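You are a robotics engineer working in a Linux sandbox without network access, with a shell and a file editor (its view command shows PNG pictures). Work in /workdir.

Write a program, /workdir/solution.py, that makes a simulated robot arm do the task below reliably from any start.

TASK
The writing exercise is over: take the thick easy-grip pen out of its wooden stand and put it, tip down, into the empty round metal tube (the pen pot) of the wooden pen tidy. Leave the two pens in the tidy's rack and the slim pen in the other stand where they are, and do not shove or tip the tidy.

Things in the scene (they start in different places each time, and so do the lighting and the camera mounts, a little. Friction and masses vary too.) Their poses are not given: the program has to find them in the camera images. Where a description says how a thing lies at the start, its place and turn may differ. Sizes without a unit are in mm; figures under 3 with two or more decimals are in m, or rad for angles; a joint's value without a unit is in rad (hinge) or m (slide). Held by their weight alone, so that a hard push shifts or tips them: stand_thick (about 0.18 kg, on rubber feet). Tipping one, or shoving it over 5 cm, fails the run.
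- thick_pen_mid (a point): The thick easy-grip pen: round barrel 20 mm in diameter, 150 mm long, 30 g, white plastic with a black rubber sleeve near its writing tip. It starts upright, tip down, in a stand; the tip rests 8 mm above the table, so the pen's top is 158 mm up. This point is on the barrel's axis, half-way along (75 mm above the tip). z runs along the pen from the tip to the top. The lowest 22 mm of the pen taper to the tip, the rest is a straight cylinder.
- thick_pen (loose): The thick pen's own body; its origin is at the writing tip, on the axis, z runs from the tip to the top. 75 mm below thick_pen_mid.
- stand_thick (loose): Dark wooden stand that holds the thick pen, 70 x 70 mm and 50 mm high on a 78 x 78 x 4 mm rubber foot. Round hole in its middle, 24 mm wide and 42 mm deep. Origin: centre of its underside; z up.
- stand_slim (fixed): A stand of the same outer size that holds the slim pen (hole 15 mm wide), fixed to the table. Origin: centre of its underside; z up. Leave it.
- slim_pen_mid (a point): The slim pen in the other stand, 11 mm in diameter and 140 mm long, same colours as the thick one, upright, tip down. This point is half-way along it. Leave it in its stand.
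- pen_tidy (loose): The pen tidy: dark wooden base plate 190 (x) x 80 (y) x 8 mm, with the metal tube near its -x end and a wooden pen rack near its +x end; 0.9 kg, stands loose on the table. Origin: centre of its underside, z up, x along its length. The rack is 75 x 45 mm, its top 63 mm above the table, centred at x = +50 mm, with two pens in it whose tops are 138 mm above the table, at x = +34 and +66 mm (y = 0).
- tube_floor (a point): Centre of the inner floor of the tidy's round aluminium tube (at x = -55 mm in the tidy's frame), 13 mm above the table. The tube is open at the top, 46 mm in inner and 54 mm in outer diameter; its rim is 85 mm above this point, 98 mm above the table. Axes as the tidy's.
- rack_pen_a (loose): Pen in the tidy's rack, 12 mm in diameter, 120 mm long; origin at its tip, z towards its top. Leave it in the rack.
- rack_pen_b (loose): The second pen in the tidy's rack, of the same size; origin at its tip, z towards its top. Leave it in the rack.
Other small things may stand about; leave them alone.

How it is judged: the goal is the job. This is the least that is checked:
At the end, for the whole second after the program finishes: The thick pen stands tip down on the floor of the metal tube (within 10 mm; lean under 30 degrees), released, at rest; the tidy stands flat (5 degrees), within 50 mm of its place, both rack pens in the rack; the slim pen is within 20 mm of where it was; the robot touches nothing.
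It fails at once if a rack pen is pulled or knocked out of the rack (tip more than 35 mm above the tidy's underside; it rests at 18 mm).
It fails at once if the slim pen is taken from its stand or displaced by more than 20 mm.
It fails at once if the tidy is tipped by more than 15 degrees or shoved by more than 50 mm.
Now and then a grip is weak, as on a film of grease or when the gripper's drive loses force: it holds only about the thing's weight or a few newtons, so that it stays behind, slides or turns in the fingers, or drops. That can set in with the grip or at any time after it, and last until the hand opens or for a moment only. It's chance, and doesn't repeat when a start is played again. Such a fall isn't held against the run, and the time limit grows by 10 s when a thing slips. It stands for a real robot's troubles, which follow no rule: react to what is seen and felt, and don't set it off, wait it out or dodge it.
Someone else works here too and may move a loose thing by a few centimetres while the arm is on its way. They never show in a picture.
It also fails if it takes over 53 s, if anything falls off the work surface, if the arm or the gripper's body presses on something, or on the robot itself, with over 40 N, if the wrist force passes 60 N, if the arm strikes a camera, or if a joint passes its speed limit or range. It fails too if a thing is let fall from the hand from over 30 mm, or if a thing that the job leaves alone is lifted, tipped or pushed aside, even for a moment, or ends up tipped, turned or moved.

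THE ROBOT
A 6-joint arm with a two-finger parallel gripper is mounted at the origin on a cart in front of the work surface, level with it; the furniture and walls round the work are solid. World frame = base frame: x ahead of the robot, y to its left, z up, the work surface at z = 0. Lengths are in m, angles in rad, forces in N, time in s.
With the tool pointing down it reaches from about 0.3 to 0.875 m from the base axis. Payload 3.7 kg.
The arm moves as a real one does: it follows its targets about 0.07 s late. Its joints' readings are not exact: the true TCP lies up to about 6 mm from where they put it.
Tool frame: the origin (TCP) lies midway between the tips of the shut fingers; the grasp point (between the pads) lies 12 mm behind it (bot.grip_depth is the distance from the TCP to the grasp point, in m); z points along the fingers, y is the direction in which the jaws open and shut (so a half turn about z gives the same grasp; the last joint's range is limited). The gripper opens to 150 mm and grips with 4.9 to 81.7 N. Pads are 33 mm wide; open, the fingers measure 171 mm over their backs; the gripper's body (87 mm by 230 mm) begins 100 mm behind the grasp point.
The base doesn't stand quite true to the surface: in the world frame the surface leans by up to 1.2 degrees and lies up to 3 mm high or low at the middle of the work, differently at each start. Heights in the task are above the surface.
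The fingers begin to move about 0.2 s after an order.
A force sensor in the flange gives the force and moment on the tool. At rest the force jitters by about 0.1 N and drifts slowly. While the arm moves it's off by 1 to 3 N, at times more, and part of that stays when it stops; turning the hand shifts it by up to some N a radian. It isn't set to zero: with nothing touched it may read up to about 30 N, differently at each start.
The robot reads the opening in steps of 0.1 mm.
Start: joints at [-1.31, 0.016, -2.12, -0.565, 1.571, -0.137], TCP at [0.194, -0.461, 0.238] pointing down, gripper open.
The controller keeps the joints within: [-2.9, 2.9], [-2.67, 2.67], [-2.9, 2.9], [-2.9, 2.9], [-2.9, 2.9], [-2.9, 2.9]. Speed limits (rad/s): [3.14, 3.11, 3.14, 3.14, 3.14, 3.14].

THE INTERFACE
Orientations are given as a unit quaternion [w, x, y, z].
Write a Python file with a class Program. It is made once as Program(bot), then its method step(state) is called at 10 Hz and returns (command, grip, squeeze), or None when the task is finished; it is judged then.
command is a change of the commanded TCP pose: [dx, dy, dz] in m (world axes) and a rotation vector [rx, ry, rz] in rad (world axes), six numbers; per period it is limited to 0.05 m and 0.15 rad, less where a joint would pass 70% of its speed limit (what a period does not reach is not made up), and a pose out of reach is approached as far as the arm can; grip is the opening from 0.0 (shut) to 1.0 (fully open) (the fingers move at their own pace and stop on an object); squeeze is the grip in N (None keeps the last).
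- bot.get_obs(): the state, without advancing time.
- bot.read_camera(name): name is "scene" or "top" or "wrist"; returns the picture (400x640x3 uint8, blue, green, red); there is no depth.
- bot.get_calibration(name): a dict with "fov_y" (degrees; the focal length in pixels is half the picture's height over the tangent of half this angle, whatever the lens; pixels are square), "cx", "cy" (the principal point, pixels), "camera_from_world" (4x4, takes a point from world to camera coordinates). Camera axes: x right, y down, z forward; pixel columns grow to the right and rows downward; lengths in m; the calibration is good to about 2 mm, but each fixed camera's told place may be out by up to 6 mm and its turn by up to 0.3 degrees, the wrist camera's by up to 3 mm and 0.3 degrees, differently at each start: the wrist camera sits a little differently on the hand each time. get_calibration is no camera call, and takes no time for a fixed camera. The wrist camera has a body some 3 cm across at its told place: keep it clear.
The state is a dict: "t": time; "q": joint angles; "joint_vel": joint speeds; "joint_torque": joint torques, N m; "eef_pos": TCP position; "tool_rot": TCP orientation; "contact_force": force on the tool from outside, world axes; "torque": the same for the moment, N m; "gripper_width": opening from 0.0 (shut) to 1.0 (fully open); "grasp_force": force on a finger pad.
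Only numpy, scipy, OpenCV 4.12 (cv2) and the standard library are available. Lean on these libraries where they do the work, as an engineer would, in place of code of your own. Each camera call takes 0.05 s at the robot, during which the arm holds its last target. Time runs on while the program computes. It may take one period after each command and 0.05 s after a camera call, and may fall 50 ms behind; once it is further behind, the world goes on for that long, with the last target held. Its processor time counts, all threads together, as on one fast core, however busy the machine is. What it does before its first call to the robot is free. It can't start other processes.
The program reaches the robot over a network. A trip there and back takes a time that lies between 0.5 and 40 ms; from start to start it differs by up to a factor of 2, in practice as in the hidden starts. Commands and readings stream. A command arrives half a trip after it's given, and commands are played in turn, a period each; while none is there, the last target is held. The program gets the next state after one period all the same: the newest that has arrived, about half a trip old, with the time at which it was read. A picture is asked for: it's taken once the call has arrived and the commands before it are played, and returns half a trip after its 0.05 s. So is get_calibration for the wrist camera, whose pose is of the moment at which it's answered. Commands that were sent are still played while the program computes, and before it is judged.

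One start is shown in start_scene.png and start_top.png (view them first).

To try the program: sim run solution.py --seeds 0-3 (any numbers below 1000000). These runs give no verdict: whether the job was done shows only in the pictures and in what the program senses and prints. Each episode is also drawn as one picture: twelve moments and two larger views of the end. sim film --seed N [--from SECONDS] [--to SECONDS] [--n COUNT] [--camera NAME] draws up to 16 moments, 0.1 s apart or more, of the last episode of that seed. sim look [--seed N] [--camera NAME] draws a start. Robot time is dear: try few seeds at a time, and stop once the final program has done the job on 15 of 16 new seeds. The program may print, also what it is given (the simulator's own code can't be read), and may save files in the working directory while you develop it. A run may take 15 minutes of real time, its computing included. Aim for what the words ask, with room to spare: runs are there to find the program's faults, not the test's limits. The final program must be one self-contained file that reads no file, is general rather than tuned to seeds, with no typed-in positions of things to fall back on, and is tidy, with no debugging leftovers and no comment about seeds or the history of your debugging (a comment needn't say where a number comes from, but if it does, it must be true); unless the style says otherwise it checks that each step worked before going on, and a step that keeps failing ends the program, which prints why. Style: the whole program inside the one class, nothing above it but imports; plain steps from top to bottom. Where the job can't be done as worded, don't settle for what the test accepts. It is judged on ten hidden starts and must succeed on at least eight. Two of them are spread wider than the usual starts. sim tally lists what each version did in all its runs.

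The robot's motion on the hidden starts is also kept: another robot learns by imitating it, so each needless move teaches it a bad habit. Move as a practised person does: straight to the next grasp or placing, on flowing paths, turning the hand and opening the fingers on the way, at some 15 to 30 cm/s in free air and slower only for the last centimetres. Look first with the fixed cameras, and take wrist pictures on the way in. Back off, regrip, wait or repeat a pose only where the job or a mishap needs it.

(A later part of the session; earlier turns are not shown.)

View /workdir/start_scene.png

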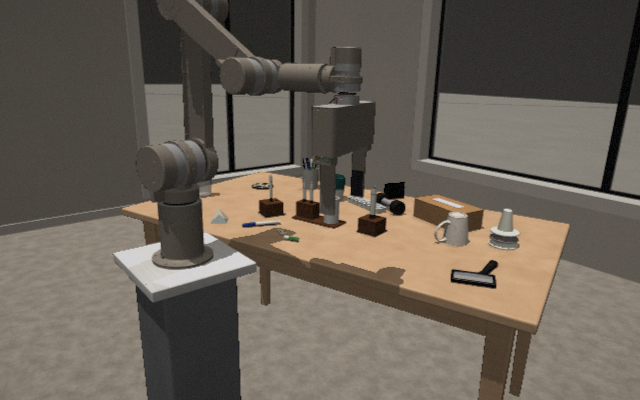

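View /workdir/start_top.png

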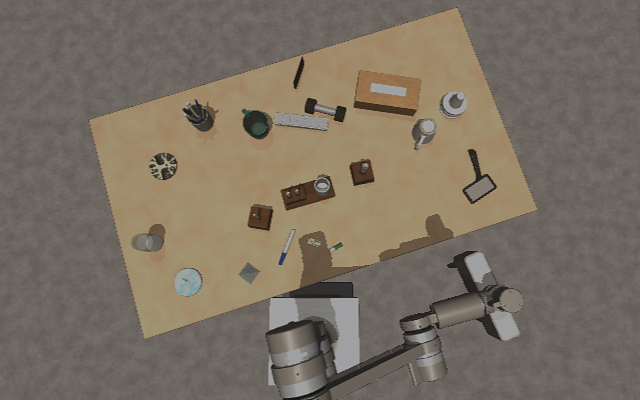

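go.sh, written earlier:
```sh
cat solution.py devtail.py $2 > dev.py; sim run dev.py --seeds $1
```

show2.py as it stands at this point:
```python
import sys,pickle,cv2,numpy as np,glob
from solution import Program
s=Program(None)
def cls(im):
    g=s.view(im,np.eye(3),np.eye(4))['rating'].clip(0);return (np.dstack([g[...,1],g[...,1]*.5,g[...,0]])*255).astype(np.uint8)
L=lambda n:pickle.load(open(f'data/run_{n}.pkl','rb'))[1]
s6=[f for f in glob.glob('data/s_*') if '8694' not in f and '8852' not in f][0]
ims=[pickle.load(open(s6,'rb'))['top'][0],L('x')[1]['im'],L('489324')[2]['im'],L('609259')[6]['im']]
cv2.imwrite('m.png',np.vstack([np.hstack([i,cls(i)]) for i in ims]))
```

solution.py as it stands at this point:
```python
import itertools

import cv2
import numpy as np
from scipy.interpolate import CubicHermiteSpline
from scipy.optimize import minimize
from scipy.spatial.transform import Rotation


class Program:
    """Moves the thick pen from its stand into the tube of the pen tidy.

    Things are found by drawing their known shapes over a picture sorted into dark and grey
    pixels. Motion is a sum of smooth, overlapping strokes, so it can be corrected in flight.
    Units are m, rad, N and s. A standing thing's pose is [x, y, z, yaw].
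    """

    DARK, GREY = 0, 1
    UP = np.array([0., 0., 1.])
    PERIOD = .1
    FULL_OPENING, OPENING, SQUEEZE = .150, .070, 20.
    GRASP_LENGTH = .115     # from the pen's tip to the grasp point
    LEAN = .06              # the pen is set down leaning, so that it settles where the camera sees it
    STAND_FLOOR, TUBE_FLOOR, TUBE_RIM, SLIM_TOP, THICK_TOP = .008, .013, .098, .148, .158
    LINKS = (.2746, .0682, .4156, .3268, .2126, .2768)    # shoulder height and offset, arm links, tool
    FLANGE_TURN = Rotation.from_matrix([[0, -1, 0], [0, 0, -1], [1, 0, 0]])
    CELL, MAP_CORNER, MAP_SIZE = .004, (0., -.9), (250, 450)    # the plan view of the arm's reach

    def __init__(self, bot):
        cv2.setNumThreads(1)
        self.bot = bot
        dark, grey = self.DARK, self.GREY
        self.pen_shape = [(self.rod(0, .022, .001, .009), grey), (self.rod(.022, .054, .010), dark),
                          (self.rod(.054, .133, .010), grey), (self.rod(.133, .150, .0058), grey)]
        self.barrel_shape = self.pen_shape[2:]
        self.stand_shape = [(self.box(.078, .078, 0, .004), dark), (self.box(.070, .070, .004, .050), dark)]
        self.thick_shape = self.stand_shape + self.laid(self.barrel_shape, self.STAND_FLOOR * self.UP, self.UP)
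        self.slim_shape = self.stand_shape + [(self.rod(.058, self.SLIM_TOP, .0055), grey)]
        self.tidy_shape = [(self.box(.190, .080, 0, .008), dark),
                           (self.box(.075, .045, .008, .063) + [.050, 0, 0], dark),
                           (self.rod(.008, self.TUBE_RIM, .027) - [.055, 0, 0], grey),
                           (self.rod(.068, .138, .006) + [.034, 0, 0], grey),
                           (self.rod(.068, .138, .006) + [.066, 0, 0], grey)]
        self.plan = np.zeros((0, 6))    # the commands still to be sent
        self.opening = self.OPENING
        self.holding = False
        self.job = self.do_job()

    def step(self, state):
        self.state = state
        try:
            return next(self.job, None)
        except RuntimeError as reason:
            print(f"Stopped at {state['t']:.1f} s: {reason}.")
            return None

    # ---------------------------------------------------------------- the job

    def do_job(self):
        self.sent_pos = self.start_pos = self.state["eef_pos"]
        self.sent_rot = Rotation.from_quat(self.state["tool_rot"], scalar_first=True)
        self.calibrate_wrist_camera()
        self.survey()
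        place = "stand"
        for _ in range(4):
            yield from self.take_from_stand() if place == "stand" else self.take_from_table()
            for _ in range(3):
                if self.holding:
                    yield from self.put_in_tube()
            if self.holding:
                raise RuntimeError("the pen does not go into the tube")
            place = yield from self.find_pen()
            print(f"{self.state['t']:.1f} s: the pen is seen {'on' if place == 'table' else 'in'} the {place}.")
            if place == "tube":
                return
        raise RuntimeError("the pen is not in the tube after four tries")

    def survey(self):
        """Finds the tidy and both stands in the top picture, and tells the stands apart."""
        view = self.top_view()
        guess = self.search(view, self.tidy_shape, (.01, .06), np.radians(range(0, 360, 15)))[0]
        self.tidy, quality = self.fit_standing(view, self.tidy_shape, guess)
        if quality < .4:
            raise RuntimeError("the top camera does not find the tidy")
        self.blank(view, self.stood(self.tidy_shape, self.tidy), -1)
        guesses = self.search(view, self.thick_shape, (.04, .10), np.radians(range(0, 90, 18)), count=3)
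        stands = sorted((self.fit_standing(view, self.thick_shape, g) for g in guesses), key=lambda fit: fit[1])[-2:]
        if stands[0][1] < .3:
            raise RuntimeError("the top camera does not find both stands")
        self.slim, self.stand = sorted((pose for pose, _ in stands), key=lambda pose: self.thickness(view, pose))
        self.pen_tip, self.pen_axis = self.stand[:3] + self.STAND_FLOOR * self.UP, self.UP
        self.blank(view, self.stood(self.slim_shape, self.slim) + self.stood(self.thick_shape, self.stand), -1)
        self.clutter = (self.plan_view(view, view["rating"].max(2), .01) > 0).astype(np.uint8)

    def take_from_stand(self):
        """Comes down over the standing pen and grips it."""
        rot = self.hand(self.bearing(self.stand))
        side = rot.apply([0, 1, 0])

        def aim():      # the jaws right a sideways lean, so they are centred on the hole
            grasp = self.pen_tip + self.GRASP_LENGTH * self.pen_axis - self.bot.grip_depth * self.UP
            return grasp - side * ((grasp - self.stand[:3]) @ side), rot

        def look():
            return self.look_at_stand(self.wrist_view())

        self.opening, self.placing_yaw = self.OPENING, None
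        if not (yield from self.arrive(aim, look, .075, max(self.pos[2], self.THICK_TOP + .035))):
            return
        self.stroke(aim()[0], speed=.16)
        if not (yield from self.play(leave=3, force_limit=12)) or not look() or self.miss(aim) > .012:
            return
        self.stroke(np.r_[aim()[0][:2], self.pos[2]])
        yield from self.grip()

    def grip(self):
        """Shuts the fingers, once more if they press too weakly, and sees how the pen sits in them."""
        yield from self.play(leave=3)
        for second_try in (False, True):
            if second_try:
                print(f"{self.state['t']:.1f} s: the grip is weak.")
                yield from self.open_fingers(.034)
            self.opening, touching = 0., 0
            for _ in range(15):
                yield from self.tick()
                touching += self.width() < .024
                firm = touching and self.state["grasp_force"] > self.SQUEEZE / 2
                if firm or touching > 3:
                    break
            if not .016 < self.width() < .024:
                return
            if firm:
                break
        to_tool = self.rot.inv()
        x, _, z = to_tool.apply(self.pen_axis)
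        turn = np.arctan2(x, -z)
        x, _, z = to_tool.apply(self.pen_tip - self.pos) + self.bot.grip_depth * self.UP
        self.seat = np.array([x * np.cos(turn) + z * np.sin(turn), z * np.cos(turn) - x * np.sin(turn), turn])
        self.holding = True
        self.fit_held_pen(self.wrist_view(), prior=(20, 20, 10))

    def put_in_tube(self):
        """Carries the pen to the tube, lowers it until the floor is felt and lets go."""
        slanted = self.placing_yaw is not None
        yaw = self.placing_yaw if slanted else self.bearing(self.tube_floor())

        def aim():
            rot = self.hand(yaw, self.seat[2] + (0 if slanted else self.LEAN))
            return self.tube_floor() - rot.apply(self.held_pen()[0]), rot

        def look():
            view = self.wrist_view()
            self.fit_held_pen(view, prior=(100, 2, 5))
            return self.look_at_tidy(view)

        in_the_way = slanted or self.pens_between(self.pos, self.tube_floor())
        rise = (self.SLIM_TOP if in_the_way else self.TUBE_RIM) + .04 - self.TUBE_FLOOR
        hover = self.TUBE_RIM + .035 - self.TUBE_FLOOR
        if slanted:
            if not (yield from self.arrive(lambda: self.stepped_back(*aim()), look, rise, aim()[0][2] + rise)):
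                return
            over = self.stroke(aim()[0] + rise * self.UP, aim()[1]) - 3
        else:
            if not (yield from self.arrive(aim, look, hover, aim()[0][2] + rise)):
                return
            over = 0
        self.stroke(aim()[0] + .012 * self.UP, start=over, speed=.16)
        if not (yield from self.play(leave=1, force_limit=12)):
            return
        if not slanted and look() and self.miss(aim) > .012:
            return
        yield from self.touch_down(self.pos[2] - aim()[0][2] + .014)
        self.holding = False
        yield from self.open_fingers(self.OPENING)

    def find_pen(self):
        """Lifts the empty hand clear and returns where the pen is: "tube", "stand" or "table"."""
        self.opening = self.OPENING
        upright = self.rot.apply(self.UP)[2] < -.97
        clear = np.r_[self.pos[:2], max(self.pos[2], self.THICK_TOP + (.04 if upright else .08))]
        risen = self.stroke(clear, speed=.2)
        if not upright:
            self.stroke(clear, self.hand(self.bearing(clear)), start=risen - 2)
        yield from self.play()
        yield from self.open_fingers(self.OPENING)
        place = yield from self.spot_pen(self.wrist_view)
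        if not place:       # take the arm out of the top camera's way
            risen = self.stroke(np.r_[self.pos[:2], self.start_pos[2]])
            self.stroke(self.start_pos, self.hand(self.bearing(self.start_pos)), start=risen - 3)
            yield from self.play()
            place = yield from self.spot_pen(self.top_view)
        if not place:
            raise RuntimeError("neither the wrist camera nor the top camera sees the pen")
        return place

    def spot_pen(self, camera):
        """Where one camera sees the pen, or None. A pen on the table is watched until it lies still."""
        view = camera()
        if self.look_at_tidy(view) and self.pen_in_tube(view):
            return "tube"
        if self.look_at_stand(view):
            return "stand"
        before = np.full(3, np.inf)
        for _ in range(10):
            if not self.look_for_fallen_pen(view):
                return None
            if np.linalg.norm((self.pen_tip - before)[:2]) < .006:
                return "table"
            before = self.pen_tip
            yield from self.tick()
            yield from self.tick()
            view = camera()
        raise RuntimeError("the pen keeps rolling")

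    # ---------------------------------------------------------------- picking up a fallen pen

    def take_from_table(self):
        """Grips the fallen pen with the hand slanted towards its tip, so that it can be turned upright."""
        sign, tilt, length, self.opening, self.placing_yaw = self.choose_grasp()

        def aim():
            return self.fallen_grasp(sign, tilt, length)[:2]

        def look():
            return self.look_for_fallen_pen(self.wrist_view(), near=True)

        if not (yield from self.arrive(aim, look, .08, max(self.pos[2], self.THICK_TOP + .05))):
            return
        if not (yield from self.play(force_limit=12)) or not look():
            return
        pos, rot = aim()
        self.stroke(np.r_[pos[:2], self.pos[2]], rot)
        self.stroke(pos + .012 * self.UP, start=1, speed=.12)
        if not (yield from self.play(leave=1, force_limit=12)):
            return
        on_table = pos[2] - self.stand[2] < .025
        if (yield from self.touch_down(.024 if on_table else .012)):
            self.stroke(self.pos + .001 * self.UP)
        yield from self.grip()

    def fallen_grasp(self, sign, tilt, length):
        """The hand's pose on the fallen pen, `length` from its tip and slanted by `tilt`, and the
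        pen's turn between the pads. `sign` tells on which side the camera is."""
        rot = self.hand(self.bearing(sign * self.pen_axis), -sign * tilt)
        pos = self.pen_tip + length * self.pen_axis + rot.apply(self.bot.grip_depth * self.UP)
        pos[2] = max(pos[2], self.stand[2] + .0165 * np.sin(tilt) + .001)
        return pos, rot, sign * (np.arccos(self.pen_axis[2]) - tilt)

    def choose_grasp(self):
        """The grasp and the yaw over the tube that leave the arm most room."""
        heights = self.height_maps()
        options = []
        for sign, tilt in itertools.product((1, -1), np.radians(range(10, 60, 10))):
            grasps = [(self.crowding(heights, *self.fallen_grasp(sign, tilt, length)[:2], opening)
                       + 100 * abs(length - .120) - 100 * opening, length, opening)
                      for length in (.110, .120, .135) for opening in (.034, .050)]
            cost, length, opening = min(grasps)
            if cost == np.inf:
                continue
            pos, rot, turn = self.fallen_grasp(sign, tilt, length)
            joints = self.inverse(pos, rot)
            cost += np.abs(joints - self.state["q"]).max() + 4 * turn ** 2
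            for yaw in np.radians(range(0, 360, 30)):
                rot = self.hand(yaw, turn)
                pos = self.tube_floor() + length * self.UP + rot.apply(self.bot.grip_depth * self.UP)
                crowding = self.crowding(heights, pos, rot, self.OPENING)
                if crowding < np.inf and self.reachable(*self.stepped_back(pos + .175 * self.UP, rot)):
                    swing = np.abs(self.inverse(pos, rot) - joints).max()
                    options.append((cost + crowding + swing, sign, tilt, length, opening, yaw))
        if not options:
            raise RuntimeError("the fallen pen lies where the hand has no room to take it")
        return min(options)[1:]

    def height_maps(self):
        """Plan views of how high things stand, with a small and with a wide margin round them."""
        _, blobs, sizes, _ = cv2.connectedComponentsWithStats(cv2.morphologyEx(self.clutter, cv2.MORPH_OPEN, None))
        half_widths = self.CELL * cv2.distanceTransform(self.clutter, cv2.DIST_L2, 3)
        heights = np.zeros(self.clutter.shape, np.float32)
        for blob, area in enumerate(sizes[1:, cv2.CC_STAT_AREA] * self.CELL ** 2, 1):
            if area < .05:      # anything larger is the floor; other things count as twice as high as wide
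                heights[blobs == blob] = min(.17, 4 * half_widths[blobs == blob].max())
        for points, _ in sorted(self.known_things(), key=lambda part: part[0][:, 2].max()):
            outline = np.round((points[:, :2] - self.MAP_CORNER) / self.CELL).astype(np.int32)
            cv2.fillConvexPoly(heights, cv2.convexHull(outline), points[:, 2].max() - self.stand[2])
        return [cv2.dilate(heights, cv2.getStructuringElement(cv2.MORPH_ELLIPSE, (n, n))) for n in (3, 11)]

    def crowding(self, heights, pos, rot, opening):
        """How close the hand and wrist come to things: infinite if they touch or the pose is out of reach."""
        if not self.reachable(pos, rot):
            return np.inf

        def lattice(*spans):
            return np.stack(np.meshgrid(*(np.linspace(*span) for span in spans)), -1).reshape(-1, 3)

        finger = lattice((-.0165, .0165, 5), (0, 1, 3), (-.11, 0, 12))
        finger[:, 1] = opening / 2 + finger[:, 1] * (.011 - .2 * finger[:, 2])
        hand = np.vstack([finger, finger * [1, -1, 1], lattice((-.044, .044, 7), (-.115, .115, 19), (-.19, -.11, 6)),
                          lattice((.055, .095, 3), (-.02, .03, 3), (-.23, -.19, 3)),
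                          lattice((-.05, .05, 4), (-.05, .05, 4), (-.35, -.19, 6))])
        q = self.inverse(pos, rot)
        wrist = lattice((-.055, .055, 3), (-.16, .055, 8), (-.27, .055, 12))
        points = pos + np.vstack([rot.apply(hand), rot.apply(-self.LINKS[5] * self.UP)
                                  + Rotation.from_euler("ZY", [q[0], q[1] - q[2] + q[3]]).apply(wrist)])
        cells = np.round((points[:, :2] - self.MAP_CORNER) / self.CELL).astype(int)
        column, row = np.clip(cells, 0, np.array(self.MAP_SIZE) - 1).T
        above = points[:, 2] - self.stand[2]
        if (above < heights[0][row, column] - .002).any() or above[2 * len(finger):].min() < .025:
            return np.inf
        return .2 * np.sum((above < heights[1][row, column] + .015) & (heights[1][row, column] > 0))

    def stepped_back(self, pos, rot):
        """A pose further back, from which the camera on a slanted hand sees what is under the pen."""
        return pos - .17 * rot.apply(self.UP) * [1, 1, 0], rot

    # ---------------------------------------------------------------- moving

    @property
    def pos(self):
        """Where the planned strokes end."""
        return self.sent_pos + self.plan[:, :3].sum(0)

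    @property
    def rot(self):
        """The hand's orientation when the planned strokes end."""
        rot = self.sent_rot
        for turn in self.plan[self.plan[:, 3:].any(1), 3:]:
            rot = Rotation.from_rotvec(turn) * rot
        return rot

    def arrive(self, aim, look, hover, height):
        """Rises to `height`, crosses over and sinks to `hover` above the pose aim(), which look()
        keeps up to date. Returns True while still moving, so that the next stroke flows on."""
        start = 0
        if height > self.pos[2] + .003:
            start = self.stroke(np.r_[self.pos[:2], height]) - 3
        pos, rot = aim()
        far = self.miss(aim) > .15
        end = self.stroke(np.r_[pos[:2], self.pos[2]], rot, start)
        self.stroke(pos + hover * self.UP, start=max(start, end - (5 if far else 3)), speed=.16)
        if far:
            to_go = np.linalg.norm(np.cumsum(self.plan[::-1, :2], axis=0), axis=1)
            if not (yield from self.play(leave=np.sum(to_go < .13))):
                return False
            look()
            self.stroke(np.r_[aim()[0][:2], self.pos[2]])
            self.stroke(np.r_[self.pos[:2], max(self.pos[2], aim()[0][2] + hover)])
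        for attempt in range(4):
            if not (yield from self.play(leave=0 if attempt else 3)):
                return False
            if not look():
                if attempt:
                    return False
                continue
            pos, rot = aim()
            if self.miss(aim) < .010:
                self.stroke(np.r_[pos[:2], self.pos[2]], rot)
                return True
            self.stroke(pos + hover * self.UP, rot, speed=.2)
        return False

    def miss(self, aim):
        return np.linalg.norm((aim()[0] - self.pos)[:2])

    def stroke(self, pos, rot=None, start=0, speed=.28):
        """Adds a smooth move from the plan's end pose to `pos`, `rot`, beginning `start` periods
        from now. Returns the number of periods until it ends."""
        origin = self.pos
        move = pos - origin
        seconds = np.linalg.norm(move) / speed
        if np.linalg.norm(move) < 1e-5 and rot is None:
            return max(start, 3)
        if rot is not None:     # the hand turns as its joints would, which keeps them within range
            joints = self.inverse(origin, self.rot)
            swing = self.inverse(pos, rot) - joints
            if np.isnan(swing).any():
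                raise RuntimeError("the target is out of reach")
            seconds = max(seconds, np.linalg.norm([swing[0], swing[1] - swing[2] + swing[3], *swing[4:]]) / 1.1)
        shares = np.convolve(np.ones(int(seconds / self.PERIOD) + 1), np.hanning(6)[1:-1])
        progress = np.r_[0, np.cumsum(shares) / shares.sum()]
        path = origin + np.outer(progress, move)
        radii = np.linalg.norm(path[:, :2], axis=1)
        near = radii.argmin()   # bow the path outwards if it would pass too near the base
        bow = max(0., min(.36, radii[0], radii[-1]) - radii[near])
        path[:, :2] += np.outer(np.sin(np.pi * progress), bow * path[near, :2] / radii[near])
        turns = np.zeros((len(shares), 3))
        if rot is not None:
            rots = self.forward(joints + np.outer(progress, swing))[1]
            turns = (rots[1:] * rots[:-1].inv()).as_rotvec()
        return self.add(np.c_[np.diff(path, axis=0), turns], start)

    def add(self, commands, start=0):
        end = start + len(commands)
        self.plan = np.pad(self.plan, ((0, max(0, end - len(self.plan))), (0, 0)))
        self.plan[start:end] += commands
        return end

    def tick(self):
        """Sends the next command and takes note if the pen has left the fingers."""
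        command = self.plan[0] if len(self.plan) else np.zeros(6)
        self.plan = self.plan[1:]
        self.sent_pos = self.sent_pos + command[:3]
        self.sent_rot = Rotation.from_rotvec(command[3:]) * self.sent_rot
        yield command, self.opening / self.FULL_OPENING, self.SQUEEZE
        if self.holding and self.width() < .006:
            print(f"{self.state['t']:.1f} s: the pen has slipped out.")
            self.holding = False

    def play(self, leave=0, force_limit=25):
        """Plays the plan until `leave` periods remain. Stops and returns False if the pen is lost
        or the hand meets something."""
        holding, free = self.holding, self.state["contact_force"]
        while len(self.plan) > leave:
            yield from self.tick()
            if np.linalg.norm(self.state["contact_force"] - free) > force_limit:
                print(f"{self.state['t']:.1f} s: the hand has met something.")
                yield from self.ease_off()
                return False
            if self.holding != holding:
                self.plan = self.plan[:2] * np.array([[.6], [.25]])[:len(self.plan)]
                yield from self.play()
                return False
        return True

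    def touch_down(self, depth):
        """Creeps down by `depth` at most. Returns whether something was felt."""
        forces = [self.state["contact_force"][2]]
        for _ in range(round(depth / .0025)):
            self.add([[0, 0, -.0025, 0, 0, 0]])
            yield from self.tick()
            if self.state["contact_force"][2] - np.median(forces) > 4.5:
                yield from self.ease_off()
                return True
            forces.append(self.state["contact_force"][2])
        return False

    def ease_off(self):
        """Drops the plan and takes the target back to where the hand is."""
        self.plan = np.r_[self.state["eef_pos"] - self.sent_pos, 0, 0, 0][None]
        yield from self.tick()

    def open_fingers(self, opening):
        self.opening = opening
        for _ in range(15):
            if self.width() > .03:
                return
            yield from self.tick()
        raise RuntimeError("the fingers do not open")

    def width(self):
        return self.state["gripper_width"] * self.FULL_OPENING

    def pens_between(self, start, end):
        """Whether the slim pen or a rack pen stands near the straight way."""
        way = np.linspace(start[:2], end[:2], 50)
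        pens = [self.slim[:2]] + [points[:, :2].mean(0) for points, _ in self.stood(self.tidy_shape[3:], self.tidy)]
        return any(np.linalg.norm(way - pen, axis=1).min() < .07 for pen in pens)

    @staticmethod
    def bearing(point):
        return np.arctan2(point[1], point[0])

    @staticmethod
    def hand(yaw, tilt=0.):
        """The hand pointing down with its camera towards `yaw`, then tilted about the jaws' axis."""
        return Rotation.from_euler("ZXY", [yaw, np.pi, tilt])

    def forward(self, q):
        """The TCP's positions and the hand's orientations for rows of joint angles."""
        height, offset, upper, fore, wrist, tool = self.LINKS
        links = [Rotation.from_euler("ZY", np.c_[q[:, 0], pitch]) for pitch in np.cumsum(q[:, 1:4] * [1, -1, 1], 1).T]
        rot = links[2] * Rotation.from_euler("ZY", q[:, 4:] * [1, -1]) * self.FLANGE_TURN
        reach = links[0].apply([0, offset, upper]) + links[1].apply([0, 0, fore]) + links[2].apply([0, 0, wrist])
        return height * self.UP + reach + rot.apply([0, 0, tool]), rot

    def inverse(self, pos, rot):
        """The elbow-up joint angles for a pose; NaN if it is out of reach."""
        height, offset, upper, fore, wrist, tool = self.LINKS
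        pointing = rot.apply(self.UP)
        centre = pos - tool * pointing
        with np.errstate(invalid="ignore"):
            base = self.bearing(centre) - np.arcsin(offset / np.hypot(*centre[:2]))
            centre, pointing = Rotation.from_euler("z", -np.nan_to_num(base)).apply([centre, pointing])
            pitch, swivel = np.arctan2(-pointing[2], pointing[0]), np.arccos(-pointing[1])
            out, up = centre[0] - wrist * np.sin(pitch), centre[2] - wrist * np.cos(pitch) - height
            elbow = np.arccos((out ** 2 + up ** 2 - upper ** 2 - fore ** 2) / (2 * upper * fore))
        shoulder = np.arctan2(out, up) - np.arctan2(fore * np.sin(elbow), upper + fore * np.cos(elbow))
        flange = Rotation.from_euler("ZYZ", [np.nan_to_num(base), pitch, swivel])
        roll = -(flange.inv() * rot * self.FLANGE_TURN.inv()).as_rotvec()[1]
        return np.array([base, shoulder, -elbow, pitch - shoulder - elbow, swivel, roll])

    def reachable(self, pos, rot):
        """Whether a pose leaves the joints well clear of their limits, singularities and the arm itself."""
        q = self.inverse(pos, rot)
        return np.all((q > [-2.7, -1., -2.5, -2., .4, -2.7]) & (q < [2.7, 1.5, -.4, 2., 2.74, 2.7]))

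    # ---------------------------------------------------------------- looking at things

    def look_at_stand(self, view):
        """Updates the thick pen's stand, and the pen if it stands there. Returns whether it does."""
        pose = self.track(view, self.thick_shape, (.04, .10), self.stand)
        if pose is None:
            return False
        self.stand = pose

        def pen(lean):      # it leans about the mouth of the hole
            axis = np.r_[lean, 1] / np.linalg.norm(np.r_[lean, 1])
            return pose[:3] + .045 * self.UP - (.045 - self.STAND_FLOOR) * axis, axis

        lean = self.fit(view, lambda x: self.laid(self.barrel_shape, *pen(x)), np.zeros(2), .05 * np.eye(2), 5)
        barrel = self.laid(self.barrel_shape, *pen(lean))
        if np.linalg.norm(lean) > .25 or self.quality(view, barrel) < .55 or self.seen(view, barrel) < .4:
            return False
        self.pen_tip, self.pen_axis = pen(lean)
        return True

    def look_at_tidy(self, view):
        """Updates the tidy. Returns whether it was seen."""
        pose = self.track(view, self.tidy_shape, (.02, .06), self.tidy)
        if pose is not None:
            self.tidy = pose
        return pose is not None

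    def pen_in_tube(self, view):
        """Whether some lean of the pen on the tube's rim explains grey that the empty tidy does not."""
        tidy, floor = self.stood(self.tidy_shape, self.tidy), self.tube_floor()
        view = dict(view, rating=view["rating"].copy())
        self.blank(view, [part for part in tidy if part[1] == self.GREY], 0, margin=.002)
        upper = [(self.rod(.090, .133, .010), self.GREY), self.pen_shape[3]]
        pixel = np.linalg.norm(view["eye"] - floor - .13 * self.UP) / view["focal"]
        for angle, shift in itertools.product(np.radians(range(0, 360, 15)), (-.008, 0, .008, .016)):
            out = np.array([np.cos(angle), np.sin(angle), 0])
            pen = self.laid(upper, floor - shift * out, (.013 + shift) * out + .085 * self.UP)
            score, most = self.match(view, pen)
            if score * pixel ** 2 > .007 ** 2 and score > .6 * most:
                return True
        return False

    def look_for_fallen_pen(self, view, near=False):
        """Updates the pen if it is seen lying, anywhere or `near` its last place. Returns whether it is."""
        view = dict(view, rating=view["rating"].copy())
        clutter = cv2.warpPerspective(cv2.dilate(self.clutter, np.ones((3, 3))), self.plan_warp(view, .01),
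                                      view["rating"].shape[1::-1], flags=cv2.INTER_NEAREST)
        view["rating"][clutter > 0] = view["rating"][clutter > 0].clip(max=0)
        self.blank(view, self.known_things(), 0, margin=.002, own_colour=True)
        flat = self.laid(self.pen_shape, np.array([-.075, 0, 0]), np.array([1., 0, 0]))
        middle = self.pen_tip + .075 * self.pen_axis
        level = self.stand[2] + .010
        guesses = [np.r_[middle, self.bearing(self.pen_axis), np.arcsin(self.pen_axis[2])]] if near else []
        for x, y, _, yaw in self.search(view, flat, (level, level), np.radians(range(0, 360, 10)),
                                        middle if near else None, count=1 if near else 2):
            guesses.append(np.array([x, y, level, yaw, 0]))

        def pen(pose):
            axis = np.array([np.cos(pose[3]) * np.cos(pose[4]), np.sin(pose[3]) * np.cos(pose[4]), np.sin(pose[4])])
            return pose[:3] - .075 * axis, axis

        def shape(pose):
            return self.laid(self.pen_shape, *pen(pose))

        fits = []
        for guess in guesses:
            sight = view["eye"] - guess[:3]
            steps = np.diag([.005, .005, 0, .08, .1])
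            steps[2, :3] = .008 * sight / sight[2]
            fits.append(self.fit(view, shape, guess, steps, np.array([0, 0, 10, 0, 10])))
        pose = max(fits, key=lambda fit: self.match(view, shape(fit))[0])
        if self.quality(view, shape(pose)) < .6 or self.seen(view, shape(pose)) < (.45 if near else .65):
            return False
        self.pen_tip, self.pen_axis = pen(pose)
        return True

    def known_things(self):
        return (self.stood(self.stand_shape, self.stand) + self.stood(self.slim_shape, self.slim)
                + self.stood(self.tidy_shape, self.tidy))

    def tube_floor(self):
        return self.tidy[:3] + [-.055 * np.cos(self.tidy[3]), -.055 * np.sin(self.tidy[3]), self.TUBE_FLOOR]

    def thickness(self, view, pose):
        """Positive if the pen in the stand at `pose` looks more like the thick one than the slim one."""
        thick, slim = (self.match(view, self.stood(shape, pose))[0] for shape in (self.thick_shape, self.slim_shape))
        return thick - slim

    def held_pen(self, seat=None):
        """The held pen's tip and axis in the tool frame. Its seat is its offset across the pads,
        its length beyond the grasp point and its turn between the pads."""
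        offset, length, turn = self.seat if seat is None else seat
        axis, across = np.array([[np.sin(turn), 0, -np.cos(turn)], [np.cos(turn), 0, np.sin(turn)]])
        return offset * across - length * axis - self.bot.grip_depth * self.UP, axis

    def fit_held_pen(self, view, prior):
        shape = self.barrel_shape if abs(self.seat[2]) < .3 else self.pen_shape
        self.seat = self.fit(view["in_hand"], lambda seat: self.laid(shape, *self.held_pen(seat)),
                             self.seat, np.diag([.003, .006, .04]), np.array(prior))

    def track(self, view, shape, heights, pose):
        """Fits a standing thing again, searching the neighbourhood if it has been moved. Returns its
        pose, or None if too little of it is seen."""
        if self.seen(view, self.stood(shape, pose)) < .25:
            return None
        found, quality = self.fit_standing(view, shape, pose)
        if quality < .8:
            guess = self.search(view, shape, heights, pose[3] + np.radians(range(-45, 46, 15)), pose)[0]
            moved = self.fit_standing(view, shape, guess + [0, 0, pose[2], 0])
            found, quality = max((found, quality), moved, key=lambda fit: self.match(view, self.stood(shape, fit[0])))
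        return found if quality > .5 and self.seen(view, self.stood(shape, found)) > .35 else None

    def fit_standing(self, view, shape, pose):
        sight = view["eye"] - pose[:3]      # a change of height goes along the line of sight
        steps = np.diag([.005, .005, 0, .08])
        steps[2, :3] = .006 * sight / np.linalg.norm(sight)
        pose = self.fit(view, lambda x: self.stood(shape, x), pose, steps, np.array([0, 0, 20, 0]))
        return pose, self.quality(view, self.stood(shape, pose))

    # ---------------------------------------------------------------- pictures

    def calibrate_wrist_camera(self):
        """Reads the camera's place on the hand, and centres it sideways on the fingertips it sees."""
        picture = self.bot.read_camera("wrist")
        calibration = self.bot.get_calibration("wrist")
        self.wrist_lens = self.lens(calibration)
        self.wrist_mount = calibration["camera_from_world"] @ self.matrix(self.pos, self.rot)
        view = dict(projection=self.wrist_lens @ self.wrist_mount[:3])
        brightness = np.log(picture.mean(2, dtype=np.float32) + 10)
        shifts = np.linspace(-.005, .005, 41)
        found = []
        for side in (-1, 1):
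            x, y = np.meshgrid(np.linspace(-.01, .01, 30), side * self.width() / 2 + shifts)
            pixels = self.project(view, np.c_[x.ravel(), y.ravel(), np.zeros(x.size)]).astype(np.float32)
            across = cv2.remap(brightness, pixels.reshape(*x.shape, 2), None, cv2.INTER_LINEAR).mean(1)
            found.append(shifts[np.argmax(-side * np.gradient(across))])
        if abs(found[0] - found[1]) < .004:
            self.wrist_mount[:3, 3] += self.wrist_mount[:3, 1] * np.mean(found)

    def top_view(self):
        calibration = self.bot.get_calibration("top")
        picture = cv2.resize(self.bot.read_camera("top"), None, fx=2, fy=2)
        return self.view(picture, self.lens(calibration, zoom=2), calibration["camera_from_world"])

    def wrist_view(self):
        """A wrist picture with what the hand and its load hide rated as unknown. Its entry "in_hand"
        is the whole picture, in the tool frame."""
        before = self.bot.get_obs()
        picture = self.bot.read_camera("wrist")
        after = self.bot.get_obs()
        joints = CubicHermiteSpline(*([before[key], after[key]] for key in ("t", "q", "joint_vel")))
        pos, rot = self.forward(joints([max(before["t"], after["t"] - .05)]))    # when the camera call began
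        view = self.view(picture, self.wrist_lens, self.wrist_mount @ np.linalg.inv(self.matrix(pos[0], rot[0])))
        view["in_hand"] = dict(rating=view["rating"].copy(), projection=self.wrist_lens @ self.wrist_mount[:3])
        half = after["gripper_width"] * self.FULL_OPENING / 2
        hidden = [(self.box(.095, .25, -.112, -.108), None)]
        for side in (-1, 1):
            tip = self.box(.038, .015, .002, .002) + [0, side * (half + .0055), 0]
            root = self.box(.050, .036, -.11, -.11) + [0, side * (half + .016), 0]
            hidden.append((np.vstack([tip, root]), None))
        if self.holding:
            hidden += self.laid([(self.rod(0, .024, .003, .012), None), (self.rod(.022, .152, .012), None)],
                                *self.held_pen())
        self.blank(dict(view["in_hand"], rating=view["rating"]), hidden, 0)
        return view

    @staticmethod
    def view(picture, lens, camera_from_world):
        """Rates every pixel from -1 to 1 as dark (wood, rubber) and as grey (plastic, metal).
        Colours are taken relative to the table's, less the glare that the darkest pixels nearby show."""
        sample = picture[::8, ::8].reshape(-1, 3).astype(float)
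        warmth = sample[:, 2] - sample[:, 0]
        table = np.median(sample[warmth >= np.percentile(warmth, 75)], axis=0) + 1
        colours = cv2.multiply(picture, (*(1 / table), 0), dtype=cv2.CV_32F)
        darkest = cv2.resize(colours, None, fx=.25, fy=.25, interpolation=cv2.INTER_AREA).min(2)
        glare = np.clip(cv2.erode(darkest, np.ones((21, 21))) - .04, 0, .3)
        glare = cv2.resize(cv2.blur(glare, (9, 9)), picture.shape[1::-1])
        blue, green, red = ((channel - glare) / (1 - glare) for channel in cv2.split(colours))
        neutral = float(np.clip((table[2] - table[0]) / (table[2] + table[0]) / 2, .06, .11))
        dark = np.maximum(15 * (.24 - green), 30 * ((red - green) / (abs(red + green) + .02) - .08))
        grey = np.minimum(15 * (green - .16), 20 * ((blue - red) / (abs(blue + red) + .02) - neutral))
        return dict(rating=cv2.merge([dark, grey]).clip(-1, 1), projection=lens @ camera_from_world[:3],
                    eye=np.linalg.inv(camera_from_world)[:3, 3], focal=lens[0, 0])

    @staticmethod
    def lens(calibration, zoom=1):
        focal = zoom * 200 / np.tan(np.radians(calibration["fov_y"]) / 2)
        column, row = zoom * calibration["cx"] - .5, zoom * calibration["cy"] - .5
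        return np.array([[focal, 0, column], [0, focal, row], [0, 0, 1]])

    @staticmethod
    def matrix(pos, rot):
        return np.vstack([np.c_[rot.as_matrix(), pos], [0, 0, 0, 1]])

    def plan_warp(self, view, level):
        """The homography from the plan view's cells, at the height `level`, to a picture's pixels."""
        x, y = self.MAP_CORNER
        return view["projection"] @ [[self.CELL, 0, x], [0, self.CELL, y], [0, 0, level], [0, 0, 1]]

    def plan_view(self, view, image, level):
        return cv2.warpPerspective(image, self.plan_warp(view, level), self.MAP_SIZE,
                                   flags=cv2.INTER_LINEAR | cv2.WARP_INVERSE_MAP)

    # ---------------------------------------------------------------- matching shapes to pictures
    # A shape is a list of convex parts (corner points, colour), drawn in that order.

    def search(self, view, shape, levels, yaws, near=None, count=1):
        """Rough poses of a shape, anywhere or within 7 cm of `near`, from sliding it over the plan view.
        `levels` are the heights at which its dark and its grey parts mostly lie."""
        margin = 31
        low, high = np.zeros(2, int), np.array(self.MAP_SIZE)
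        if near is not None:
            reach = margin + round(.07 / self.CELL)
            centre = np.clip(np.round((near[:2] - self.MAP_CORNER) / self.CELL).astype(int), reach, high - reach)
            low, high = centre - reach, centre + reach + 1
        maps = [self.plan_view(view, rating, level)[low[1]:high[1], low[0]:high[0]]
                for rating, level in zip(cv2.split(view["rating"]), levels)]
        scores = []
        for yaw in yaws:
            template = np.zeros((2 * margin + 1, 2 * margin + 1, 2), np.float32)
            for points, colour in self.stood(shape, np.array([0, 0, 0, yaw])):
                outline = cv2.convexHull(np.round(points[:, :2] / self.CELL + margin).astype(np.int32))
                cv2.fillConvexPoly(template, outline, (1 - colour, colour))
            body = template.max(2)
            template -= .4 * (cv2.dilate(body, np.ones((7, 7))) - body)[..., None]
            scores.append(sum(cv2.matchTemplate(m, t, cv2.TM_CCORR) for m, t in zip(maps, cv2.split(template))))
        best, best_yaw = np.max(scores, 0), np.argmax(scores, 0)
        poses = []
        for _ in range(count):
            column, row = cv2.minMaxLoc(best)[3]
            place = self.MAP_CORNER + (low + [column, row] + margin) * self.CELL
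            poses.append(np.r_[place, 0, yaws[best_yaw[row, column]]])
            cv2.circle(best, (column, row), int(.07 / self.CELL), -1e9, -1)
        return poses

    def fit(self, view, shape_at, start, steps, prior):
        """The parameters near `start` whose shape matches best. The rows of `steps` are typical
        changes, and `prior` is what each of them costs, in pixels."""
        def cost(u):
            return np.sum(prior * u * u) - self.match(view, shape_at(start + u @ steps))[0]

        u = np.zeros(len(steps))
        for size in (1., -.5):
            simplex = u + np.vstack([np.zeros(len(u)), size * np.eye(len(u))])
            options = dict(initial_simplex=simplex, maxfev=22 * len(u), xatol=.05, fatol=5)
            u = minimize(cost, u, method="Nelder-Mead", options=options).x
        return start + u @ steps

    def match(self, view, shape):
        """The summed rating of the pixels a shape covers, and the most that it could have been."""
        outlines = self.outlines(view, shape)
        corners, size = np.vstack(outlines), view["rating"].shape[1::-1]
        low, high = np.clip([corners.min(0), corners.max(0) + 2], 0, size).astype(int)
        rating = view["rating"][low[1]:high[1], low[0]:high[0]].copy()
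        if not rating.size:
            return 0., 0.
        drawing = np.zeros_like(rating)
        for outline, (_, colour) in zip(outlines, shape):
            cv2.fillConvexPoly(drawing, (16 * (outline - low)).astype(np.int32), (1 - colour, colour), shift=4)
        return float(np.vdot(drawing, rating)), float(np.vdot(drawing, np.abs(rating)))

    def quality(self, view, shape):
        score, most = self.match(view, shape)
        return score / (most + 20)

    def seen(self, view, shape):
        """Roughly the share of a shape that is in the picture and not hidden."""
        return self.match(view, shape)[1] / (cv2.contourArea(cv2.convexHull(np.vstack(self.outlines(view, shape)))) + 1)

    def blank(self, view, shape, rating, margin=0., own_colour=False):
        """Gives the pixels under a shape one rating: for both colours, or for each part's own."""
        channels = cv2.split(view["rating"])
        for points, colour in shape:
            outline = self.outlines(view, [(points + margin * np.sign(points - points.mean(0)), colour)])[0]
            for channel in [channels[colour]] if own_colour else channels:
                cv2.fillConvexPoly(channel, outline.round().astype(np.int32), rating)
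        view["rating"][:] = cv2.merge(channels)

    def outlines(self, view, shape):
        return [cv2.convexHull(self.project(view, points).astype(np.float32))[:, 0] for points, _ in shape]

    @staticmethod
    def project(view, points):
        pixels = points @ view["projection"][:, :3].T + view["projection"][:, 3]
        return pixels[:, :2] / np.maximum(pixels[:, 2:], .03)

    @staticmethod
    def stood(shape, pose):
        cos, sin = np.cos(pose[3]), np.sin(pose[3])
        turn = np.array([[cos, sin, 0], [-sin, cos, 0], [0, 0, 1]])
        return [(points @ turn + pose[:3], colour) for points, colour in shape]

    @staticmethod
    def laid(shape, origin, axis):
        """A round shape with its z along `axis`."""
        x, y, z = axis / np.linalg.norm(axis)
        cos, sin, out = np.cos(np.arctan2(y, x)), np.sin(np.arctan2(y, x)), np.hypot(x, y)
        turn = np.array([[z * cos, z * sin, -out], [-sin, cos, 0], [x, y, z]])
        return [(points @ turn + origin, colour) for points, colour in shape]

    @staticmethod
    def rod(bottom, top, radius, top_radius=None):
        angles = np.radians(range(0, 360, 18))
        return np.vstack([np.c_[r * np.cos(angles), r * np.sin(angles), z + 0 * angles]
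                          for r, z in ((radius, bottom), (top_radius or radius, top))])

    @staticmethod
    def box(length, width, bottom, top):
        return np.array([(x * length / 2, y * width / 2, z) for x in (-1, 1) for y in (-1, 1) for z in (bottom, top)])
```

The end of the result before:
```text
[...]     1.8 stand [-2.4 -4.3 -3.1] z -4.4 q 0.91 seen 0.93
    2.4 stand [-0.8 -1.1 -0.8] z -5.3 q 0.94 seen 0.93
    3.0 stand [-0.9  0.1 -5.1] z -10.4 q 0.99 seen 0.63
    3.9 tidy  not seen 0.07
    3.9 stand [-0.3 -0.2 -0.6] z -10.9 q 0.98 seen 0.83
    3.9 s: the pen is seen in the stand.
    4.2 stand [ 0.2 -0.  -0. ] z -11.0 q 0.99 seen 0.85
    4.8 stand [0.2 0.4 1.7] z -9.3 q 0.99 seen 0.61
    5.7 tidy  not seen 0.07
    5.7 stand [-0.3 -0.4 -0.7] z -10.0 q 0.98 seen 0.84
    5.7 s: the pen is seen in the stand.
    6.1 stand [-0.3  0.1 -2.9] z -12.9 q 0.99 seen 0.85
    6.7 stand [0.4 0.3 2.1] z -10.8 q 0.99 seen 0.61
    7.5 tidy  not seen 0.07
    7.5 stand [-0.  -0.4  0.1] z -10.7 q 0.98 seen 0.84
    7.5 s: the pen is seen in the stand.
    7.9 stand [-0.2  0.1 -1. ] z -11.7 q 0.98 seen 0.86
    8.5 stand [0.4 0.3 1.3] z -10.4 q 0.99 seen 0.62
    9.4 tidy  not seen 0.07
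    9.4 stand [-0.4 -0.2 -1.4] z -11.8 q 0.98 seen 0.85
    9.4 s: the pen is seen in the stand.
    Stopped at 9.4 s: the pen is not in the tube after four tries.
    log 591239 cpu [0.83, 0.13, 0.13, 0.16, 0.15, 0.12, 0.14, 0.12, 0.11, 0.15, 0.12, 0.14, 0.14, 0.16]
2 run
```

```bash
cd /workdir; sed -i 's/hidden = \[(self.box(.095, .25, -.112, -.108), None)\]/hidden = [(self.box(.036, .25, -.11, -.11), None)]/' solution.py
cat > off.py <<'E'
import pickle,numpy as np,cv2
from solution import *
np.set_printoptions(precision=1,suppress=True,linewidth=170)
def load(n):
    log,P,d=pickle.load(open(f'data/run_{n}.pkl','rb'));s=Program(None);s.__dict__.update(d)
    class B: grip_depth=.0115
    s.bot=B();return s,log,P
def getview(s,p):
    s.__dict__.update({k:v.copy() for k,v in p['known'].items()});s.state=p['st']
    if p['n']=='top': return s.view(cv2.resize(p['im'],None,fx=2,fy=2),p['lens'],p['cfw'])
    obs=iter([dict(p['st'],t=p['st']['t']-.08),p['st']]);s.bot.get_obs=lambda:next(obs);s.bot.read_camera=lambda n:p['im']
    s.view=lambda im,l,c:Program.view(im,l,p['cfw']);v=s.wrist_view();del s.view;return v
def draw(s,v,im,shape=()):
    g=v['rating'];c=(np.dstack([g[...,1].clip(0),g[...,1].clip(0)*.5,g[...,0].clip(0)])*255).astype(np.uint8);c[(g==0).all(2)]=60
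    im=cv2.resize(im,c.shape[1::-1])
    for o in s.outlines(v,shape): cv2.polylines(im,[o.round().astype(np.int32)],1,(0,255,0))
    return cv2.resize(np.hstack([im,c]),(1280,400),interpolation=cv2.INTER_AREA)
E
python3 -c "
from off import *
s,log,P=load('608259');v=getview(s,P[4]);print(s.look_at_stand(v));cv2.imwrite('m.png',draw(s,v,P[4]['im'],s.stood(s.thick_shape,s.stand)))"
```

View /workdir/m.png

```text
True
```

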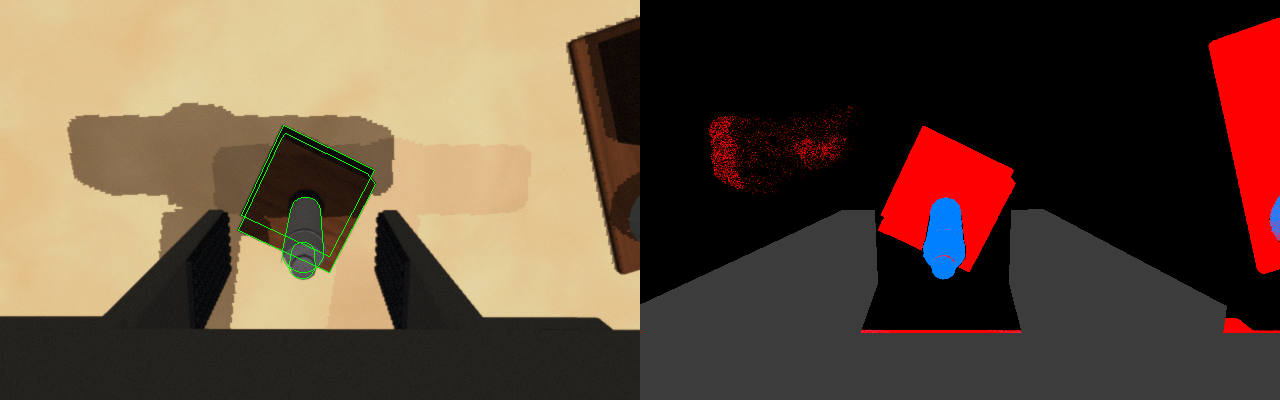

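```bash
cd /workdir; sed -i 's/self.box(.036, .25, -.11, -.11)/self.box(.044, .25, -.11, -.11)/; s/tip = self.box(.038, .015, .002, .002)/tip = self.box(.040, .015, .002, .002)/; s/root = self.box(.050, .036, -.11, -.11) + \[0, side \* (half + .016), 0\]/root = self.box(.046, .024, -.11, -.11) + [0, side * (half + .010), 0]/' solution.py;  sh go.sh 5-6 | grep -v drawn; sh go.sh 9-10 | grep -v drawn
```

```text
seed 5: ran (10.82 s, 0.18 s of it while the program computed)
  peaks (forces smoothed over 0.04 s; joint_speed as a share of its limit): {'wrist_N': 17.94, 'joint_speed': 0.32}
  printed:
    thickness -203; thickness 107; survey [507.2 -44.2  -4.1] [608.5 259.1  -3.9] [ 465.4 -318.4    9.8] mount [  73.5    5.2 -206.7]
    1.9 stand [ 2.  -0.  -5.5] z -9.6 q 0.94 seen 0.95
    2.5 stand [-1.3 -2.4 -3.3] z -12.9 q 0.98 seen 1.01
    3.2 stand [-0.7 -0.3  2.7] z -10.2 q 0.98 seen 0.97
        seat [ -0.  112.3   0.1] -> [  0.2 109.5   0.3] w 19.5 f 20.0
    5.2 tidy  [ 1.4 -5.6 -7.9] z -11.0 q 0.84 seen 0.82
    5.6 tidy  [-1.1 -2.2 -2.7] z -13.8 q 0.92 seen 0.95
    6.7 tidy  [ 1.5  5.2 -0.2] z -14.0 q 0.90 seen 0.74
    touch True [-1.2 -2.  -2.3 -2.  -1.9  0.1 13.5 14.2] tip-floor [ 1.6 -7.8  1.7]
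    8.7 tidy  [-0.8 -1.  -0.4] z -14.4 q 0.89 seen 0.95
    8.7 s: the pen is seen in the tube.
    log 608259 cpu [0.66, 0.12, 0.11, 0.16, 0.2, 0.16, 0.23, 0.16]
seed 6: ran (10.9 s, 0.13 s of it while the program computed)
  peaks (forces smoothed over 0.04 s; joint_speed as a share of its limit): {'wrist_N': 14.79, 'joint_speed': 0.3}
  printed:
    thickness -200; thickness 117; survey [558.1 -17.6  -0.5] [601.  346.4  -2.5] [ 455.1 -159.1   12.2] mount [  73.5    6.3 -206.8]
    2.1 stand [-4.  -2.3 -2.1] z -2.6 q 0.91 seen 0.95
    2.7 stand [-0.3  0.6 -3.8] z -6.4 q 0.94 seen 1.01
    3.4 stand [-0.8  0.5 -0.3] z -6.7 q 0.96 seen 0.97
        seat [  0.  115.3   0.5] -> [ -1.7 117.9  -0.6] w 19.5 f 20.0
    5.1 tidy  [-4.4 -4.7 -0.3] z -1.1 q 0.87 seen 0.84
    5.5 tidy  [ 0.3  1.7 -1.7] z -2.8 q 0.89 seen 0.88
    6.5 tidy  [0.2 2.3 0.4] z -2.3 q 0.92 seen 0.72
    touch True [-0.9  0.5  1.6  0.7  0.9  0.9  0.9  1.4  1.2  9.1 17.6] tip-floor [ 1.8 -3.9 -8. ]
    8.8 tidy  [-0.4 -0.2  0.6] z -1.8 q 0.88 seen 0.99
    8.8 s: the pen is seen in the tube.
    log 600346 cpu [0.61, 0.12, 0.14, 0.1, 0.14, 0.13, 0.16, 0.16]
2 run
seed 9: ran (10.42 s, 0.29 s of it while the program computed)
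  peaks (forces smoothed over 0.04 s; joint_speed as a share of its limit): {'wrist_N': 11.19, 'joint_speed': 0.36}
  printed:
    thickness -157; thickness 130; survey [ 455.4 -107.8   -2.7] [ 489.7 -323.5   -0.2] [561.4 154.2   8.6] mount [  73.5    4.7 -206.8]
    1.6 stand [-7.2 -0.7 -0.9] z -3.5 q 0.89 seen 0.94
    2.2 stand [-1.6 -2.2 -7.9] z -11.5 q 0.93 seen 1.00
    2.9 stand [-0.9 -0.9  2.5] z -9.0 q 0.95 seen 0.96
        seat [ -0.  112.5   0.1] -> [  0.5 107.6   0.3] w 19.5 f 20.0
        seat [  0.5 107.6   0.3] -> [  1.5 105.    0.5] w 19.5 f 20.0
    5.0 tidy  [-6.3 -1.9 -8.4] z -12.8 q 0.93 seen 0.85
    5.4 tidy  [ 0.7 -0.   0.9] z -11.9 q 0.91 seen 0.94
    6.5 tidy  [-0.7 -3.6  3.8] z -8.1 q 0.87 seen 0.71
    touch True [-5.8 -4.6 -4.5  0.5  6.1] tip-floor [3.1 3.5 4.7]
    8.3 tidy  [ 0.3 -1.4 -0.2] z -8.3 q 0.88 seen 0.95
    8.3 s: the pen is seen in the tube.
    log 489323 cpu [0.56, 0.15, 0.15, 0.11, 0.19, 0.15, 0.19, 0.17]
seed 10: ran (10.39 s, 0.12 s of it while the program computed)
  peaks (forces smoothed over 0.04 s; joint_speed as a share of its limit): {'wrist_N': 12.83, 'joint_speed': 0.33}
  printed:
    thickness -138; thickness 182; survey [492.3 -55.9  -1.3] [ 591.4 -239.9   -3.2] [431.8 236.    8.4] mount [  73.5    8.1 -206.7]
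    1.8 stand [-2.4 -4.7 -2.2] z -3.6 q 0.90 seen 0.93
    2.4 stand [-1.5 -0.7 -6.2] z -9.7 q 0.96 seen 1.00
    3.0 stand [-0.2  0.3 -1.1] z -10.8 q 0.98 seen 0.98
        seat [  0.  116.1   0.3] -> [  1.2 110.2   1.1] w 19.5 f 20.0
        seat [  1.2 110.2   1.1] -> [  1.9 108.    1.1] w 19.5 f 20.0
    5.2 tidy  [-1.  -8.2  0.9] z -3.7 q 0.90 seen 0.88
    5.6 tidy  [ 0.2  1.2 -1.4] z -5.1 q 0.94 seen 0.96
    6.5 tidy  [ 1.4 -1.8  1.1] z -4.1 q 0.94 seen 0.77
    touch True [ 5.2  6.3  6.2  6.2 12.4 18.6] tip-floor [0.8 1.9 4.1]
    8.3 tidy  [-0.4 -0.8 -0.4] z -4.5 q 0.92 seen 0.98
    8.3 s: the pen is seen in the tube.
    log 591239 cpu [0.6, 0.15, 0.13, 0.15, 0.19, 0.18, 0.17, 0.16]
2 run
```

```bash
cd /workdir; cat > t4.py <<'E'
from off import *
import sys
for shrink in (0,.5,.8):
  def outl(self,view,shape):
    o=[cv2.convexHull(self.project(view,p).astype(np.float32))[:,0] for p,_ in shape]
    if shrink:
        o=[(x-shrink*(x-x.mean(0))/np.linalg.norm(x-x.mean(0),axis=1,keepdims=True)) for x in o]
    return o
  Program.outlines=outl
  Z=[]
  for n in '608259 600346 489323 591239'.split():
    s,log,P=load(n);res=[]
    for i,sh,key in((2,s.thick_shape,'stand'),(3,s.thick_shape,'stand'),(4,s.thick_shape,'stand'),(6,s.tidy_shape,'tidy'),(7,s.tidy_shape,'tidy'),(8,s.tidy_shape,'tidy'),(9,s.tidy_shape,'tidy')):
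        v=getview(s,P[i]);x=getattr(s,key)
        for _ in range(3): x,q=s.fit_standing(v,sh,x)
        L=[l for l in log if l['t']<P[i]['st']['t']-.03][-1]
        vel=(s.forward((L['q']+.01*L['joint_vel'])[None])[0][0]-s.forward(L['q'][None])[0][0])/.01
        res.append((x,vel,P[i]['st']['t']-L['t']))
    Z.append([r[0][2]*1e3 for r in res])
    if shrink==.5:
      for i,j in((0,2),(1,2),(3,6),(4,6)):
        e=(res[i][0]-res[j][0])[:2];v=res[i][1][:2];print(n,i,e*1e3,v*1e3,'ms %.0f'%(1e3*e@v/(v@v)),'gap %.3f'%res[i][2])
  print(shrink,np.array(Z),np.mean(Z,0))
E
python3 t4.py
```

```text
0 [[-13.2 -12.8 -10.2 -11.5 -13.9 -13.8 -14.5]
 [ -9.   -9.2  -6.5  -1.   -3.5  -2.3  -1.7]
 [ -4.8 -14.6  -8.9 -13.2 -12.1  -8.   -8.3]
 [ -4.9 -12.1 -10.9  -3.5  -5.1  -4.1  -4.1]] [ -8.  -12.2  -9.1  -7.3  -8.6  -7.1  -7.1]
608259 0 [1.3 2.5] [162.9 217.6] ms 10 gap 0.083
608259 1 [0.8 0.5] [108.9 141.2] ms 5 gap 0.083
608259 3 [ 0.3 -1.7] [ -52.  -266.6] ms 6 gap 0.075
608259 4 [-0.7 -4.1] [ -43.2 -292.1] ms 14 gap 0.083
600346 0 [-0.1 -0.8] [173.  210.1] ms -3 gap 0.075
600346 1 [-0.2 -0.5] [112.6 147.7] ms -3 gap 0.083
600346 3 [ 0.8 -2.6] [-161.5 -187.3] ms 6 gap 0.083
600346 4 [ 0.6 -1.9] [-164.7 -220.5] ms 4 gap 0.083
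489323 0 [2.  2.5] [158.  224.5] ms 12 gap 0.083
489323 1 [1.  0.5] [ 97.8 145.2] ms 6 gap 0.083
489323 3 [0.1 4.1] [ 99.  239.1] ms 15 gap 0.075
489323 4 [0.5 4.3] [ 71.8 238.8] ms 17 gap 0.083
591239 0 [ 0.8 -0.2] [165.5 225.4] ms 1 gap 0.075
591239 1 [-0.  -0.2] [111.6 140.5] ms -1 gap 0.075
591239 3 [-1.2  0.6] [-58.3 266.4] ms 3 gap 0.075
591239 4 [-1.1  2. ] [-64.  238.3] ms 9 gap 0.083
0.5 [[ -8.7 -10.5  -8.6  -9.7 -11.6 -12.9 -11.2]
 [ -4.   -5.8  -3.6   1.   -2.   -0.3  -0.4]
 [ -2.   -9.2  -6.8 -10.   -9.4  -7.6  -7.1]
 [ -1.8  -8.4  -8.2  -2.   -2.3  -3.7  -2.6]] [-4.1 -8.5 -6.8 -5.2 -6.4 -6.1 -5.3]
0.8 [[ -7.1  -7.8  -6.5  -8.2 -10.4 -11.8 -10.5]
 [ -2.9  -3.3  -2.5   1.7  -0.8  -1.5   0.2]
 [ -1.4  -9.3  -6.8  -7.5  -8.1  -8.6  -6.7]
 [ -0.7  -6.8  -7.1  -1.9  -3.1  -4.3  -1.6]] [-3.  -6.8 -5.7 -4.  -5.6 -6.6 -4.6]
```

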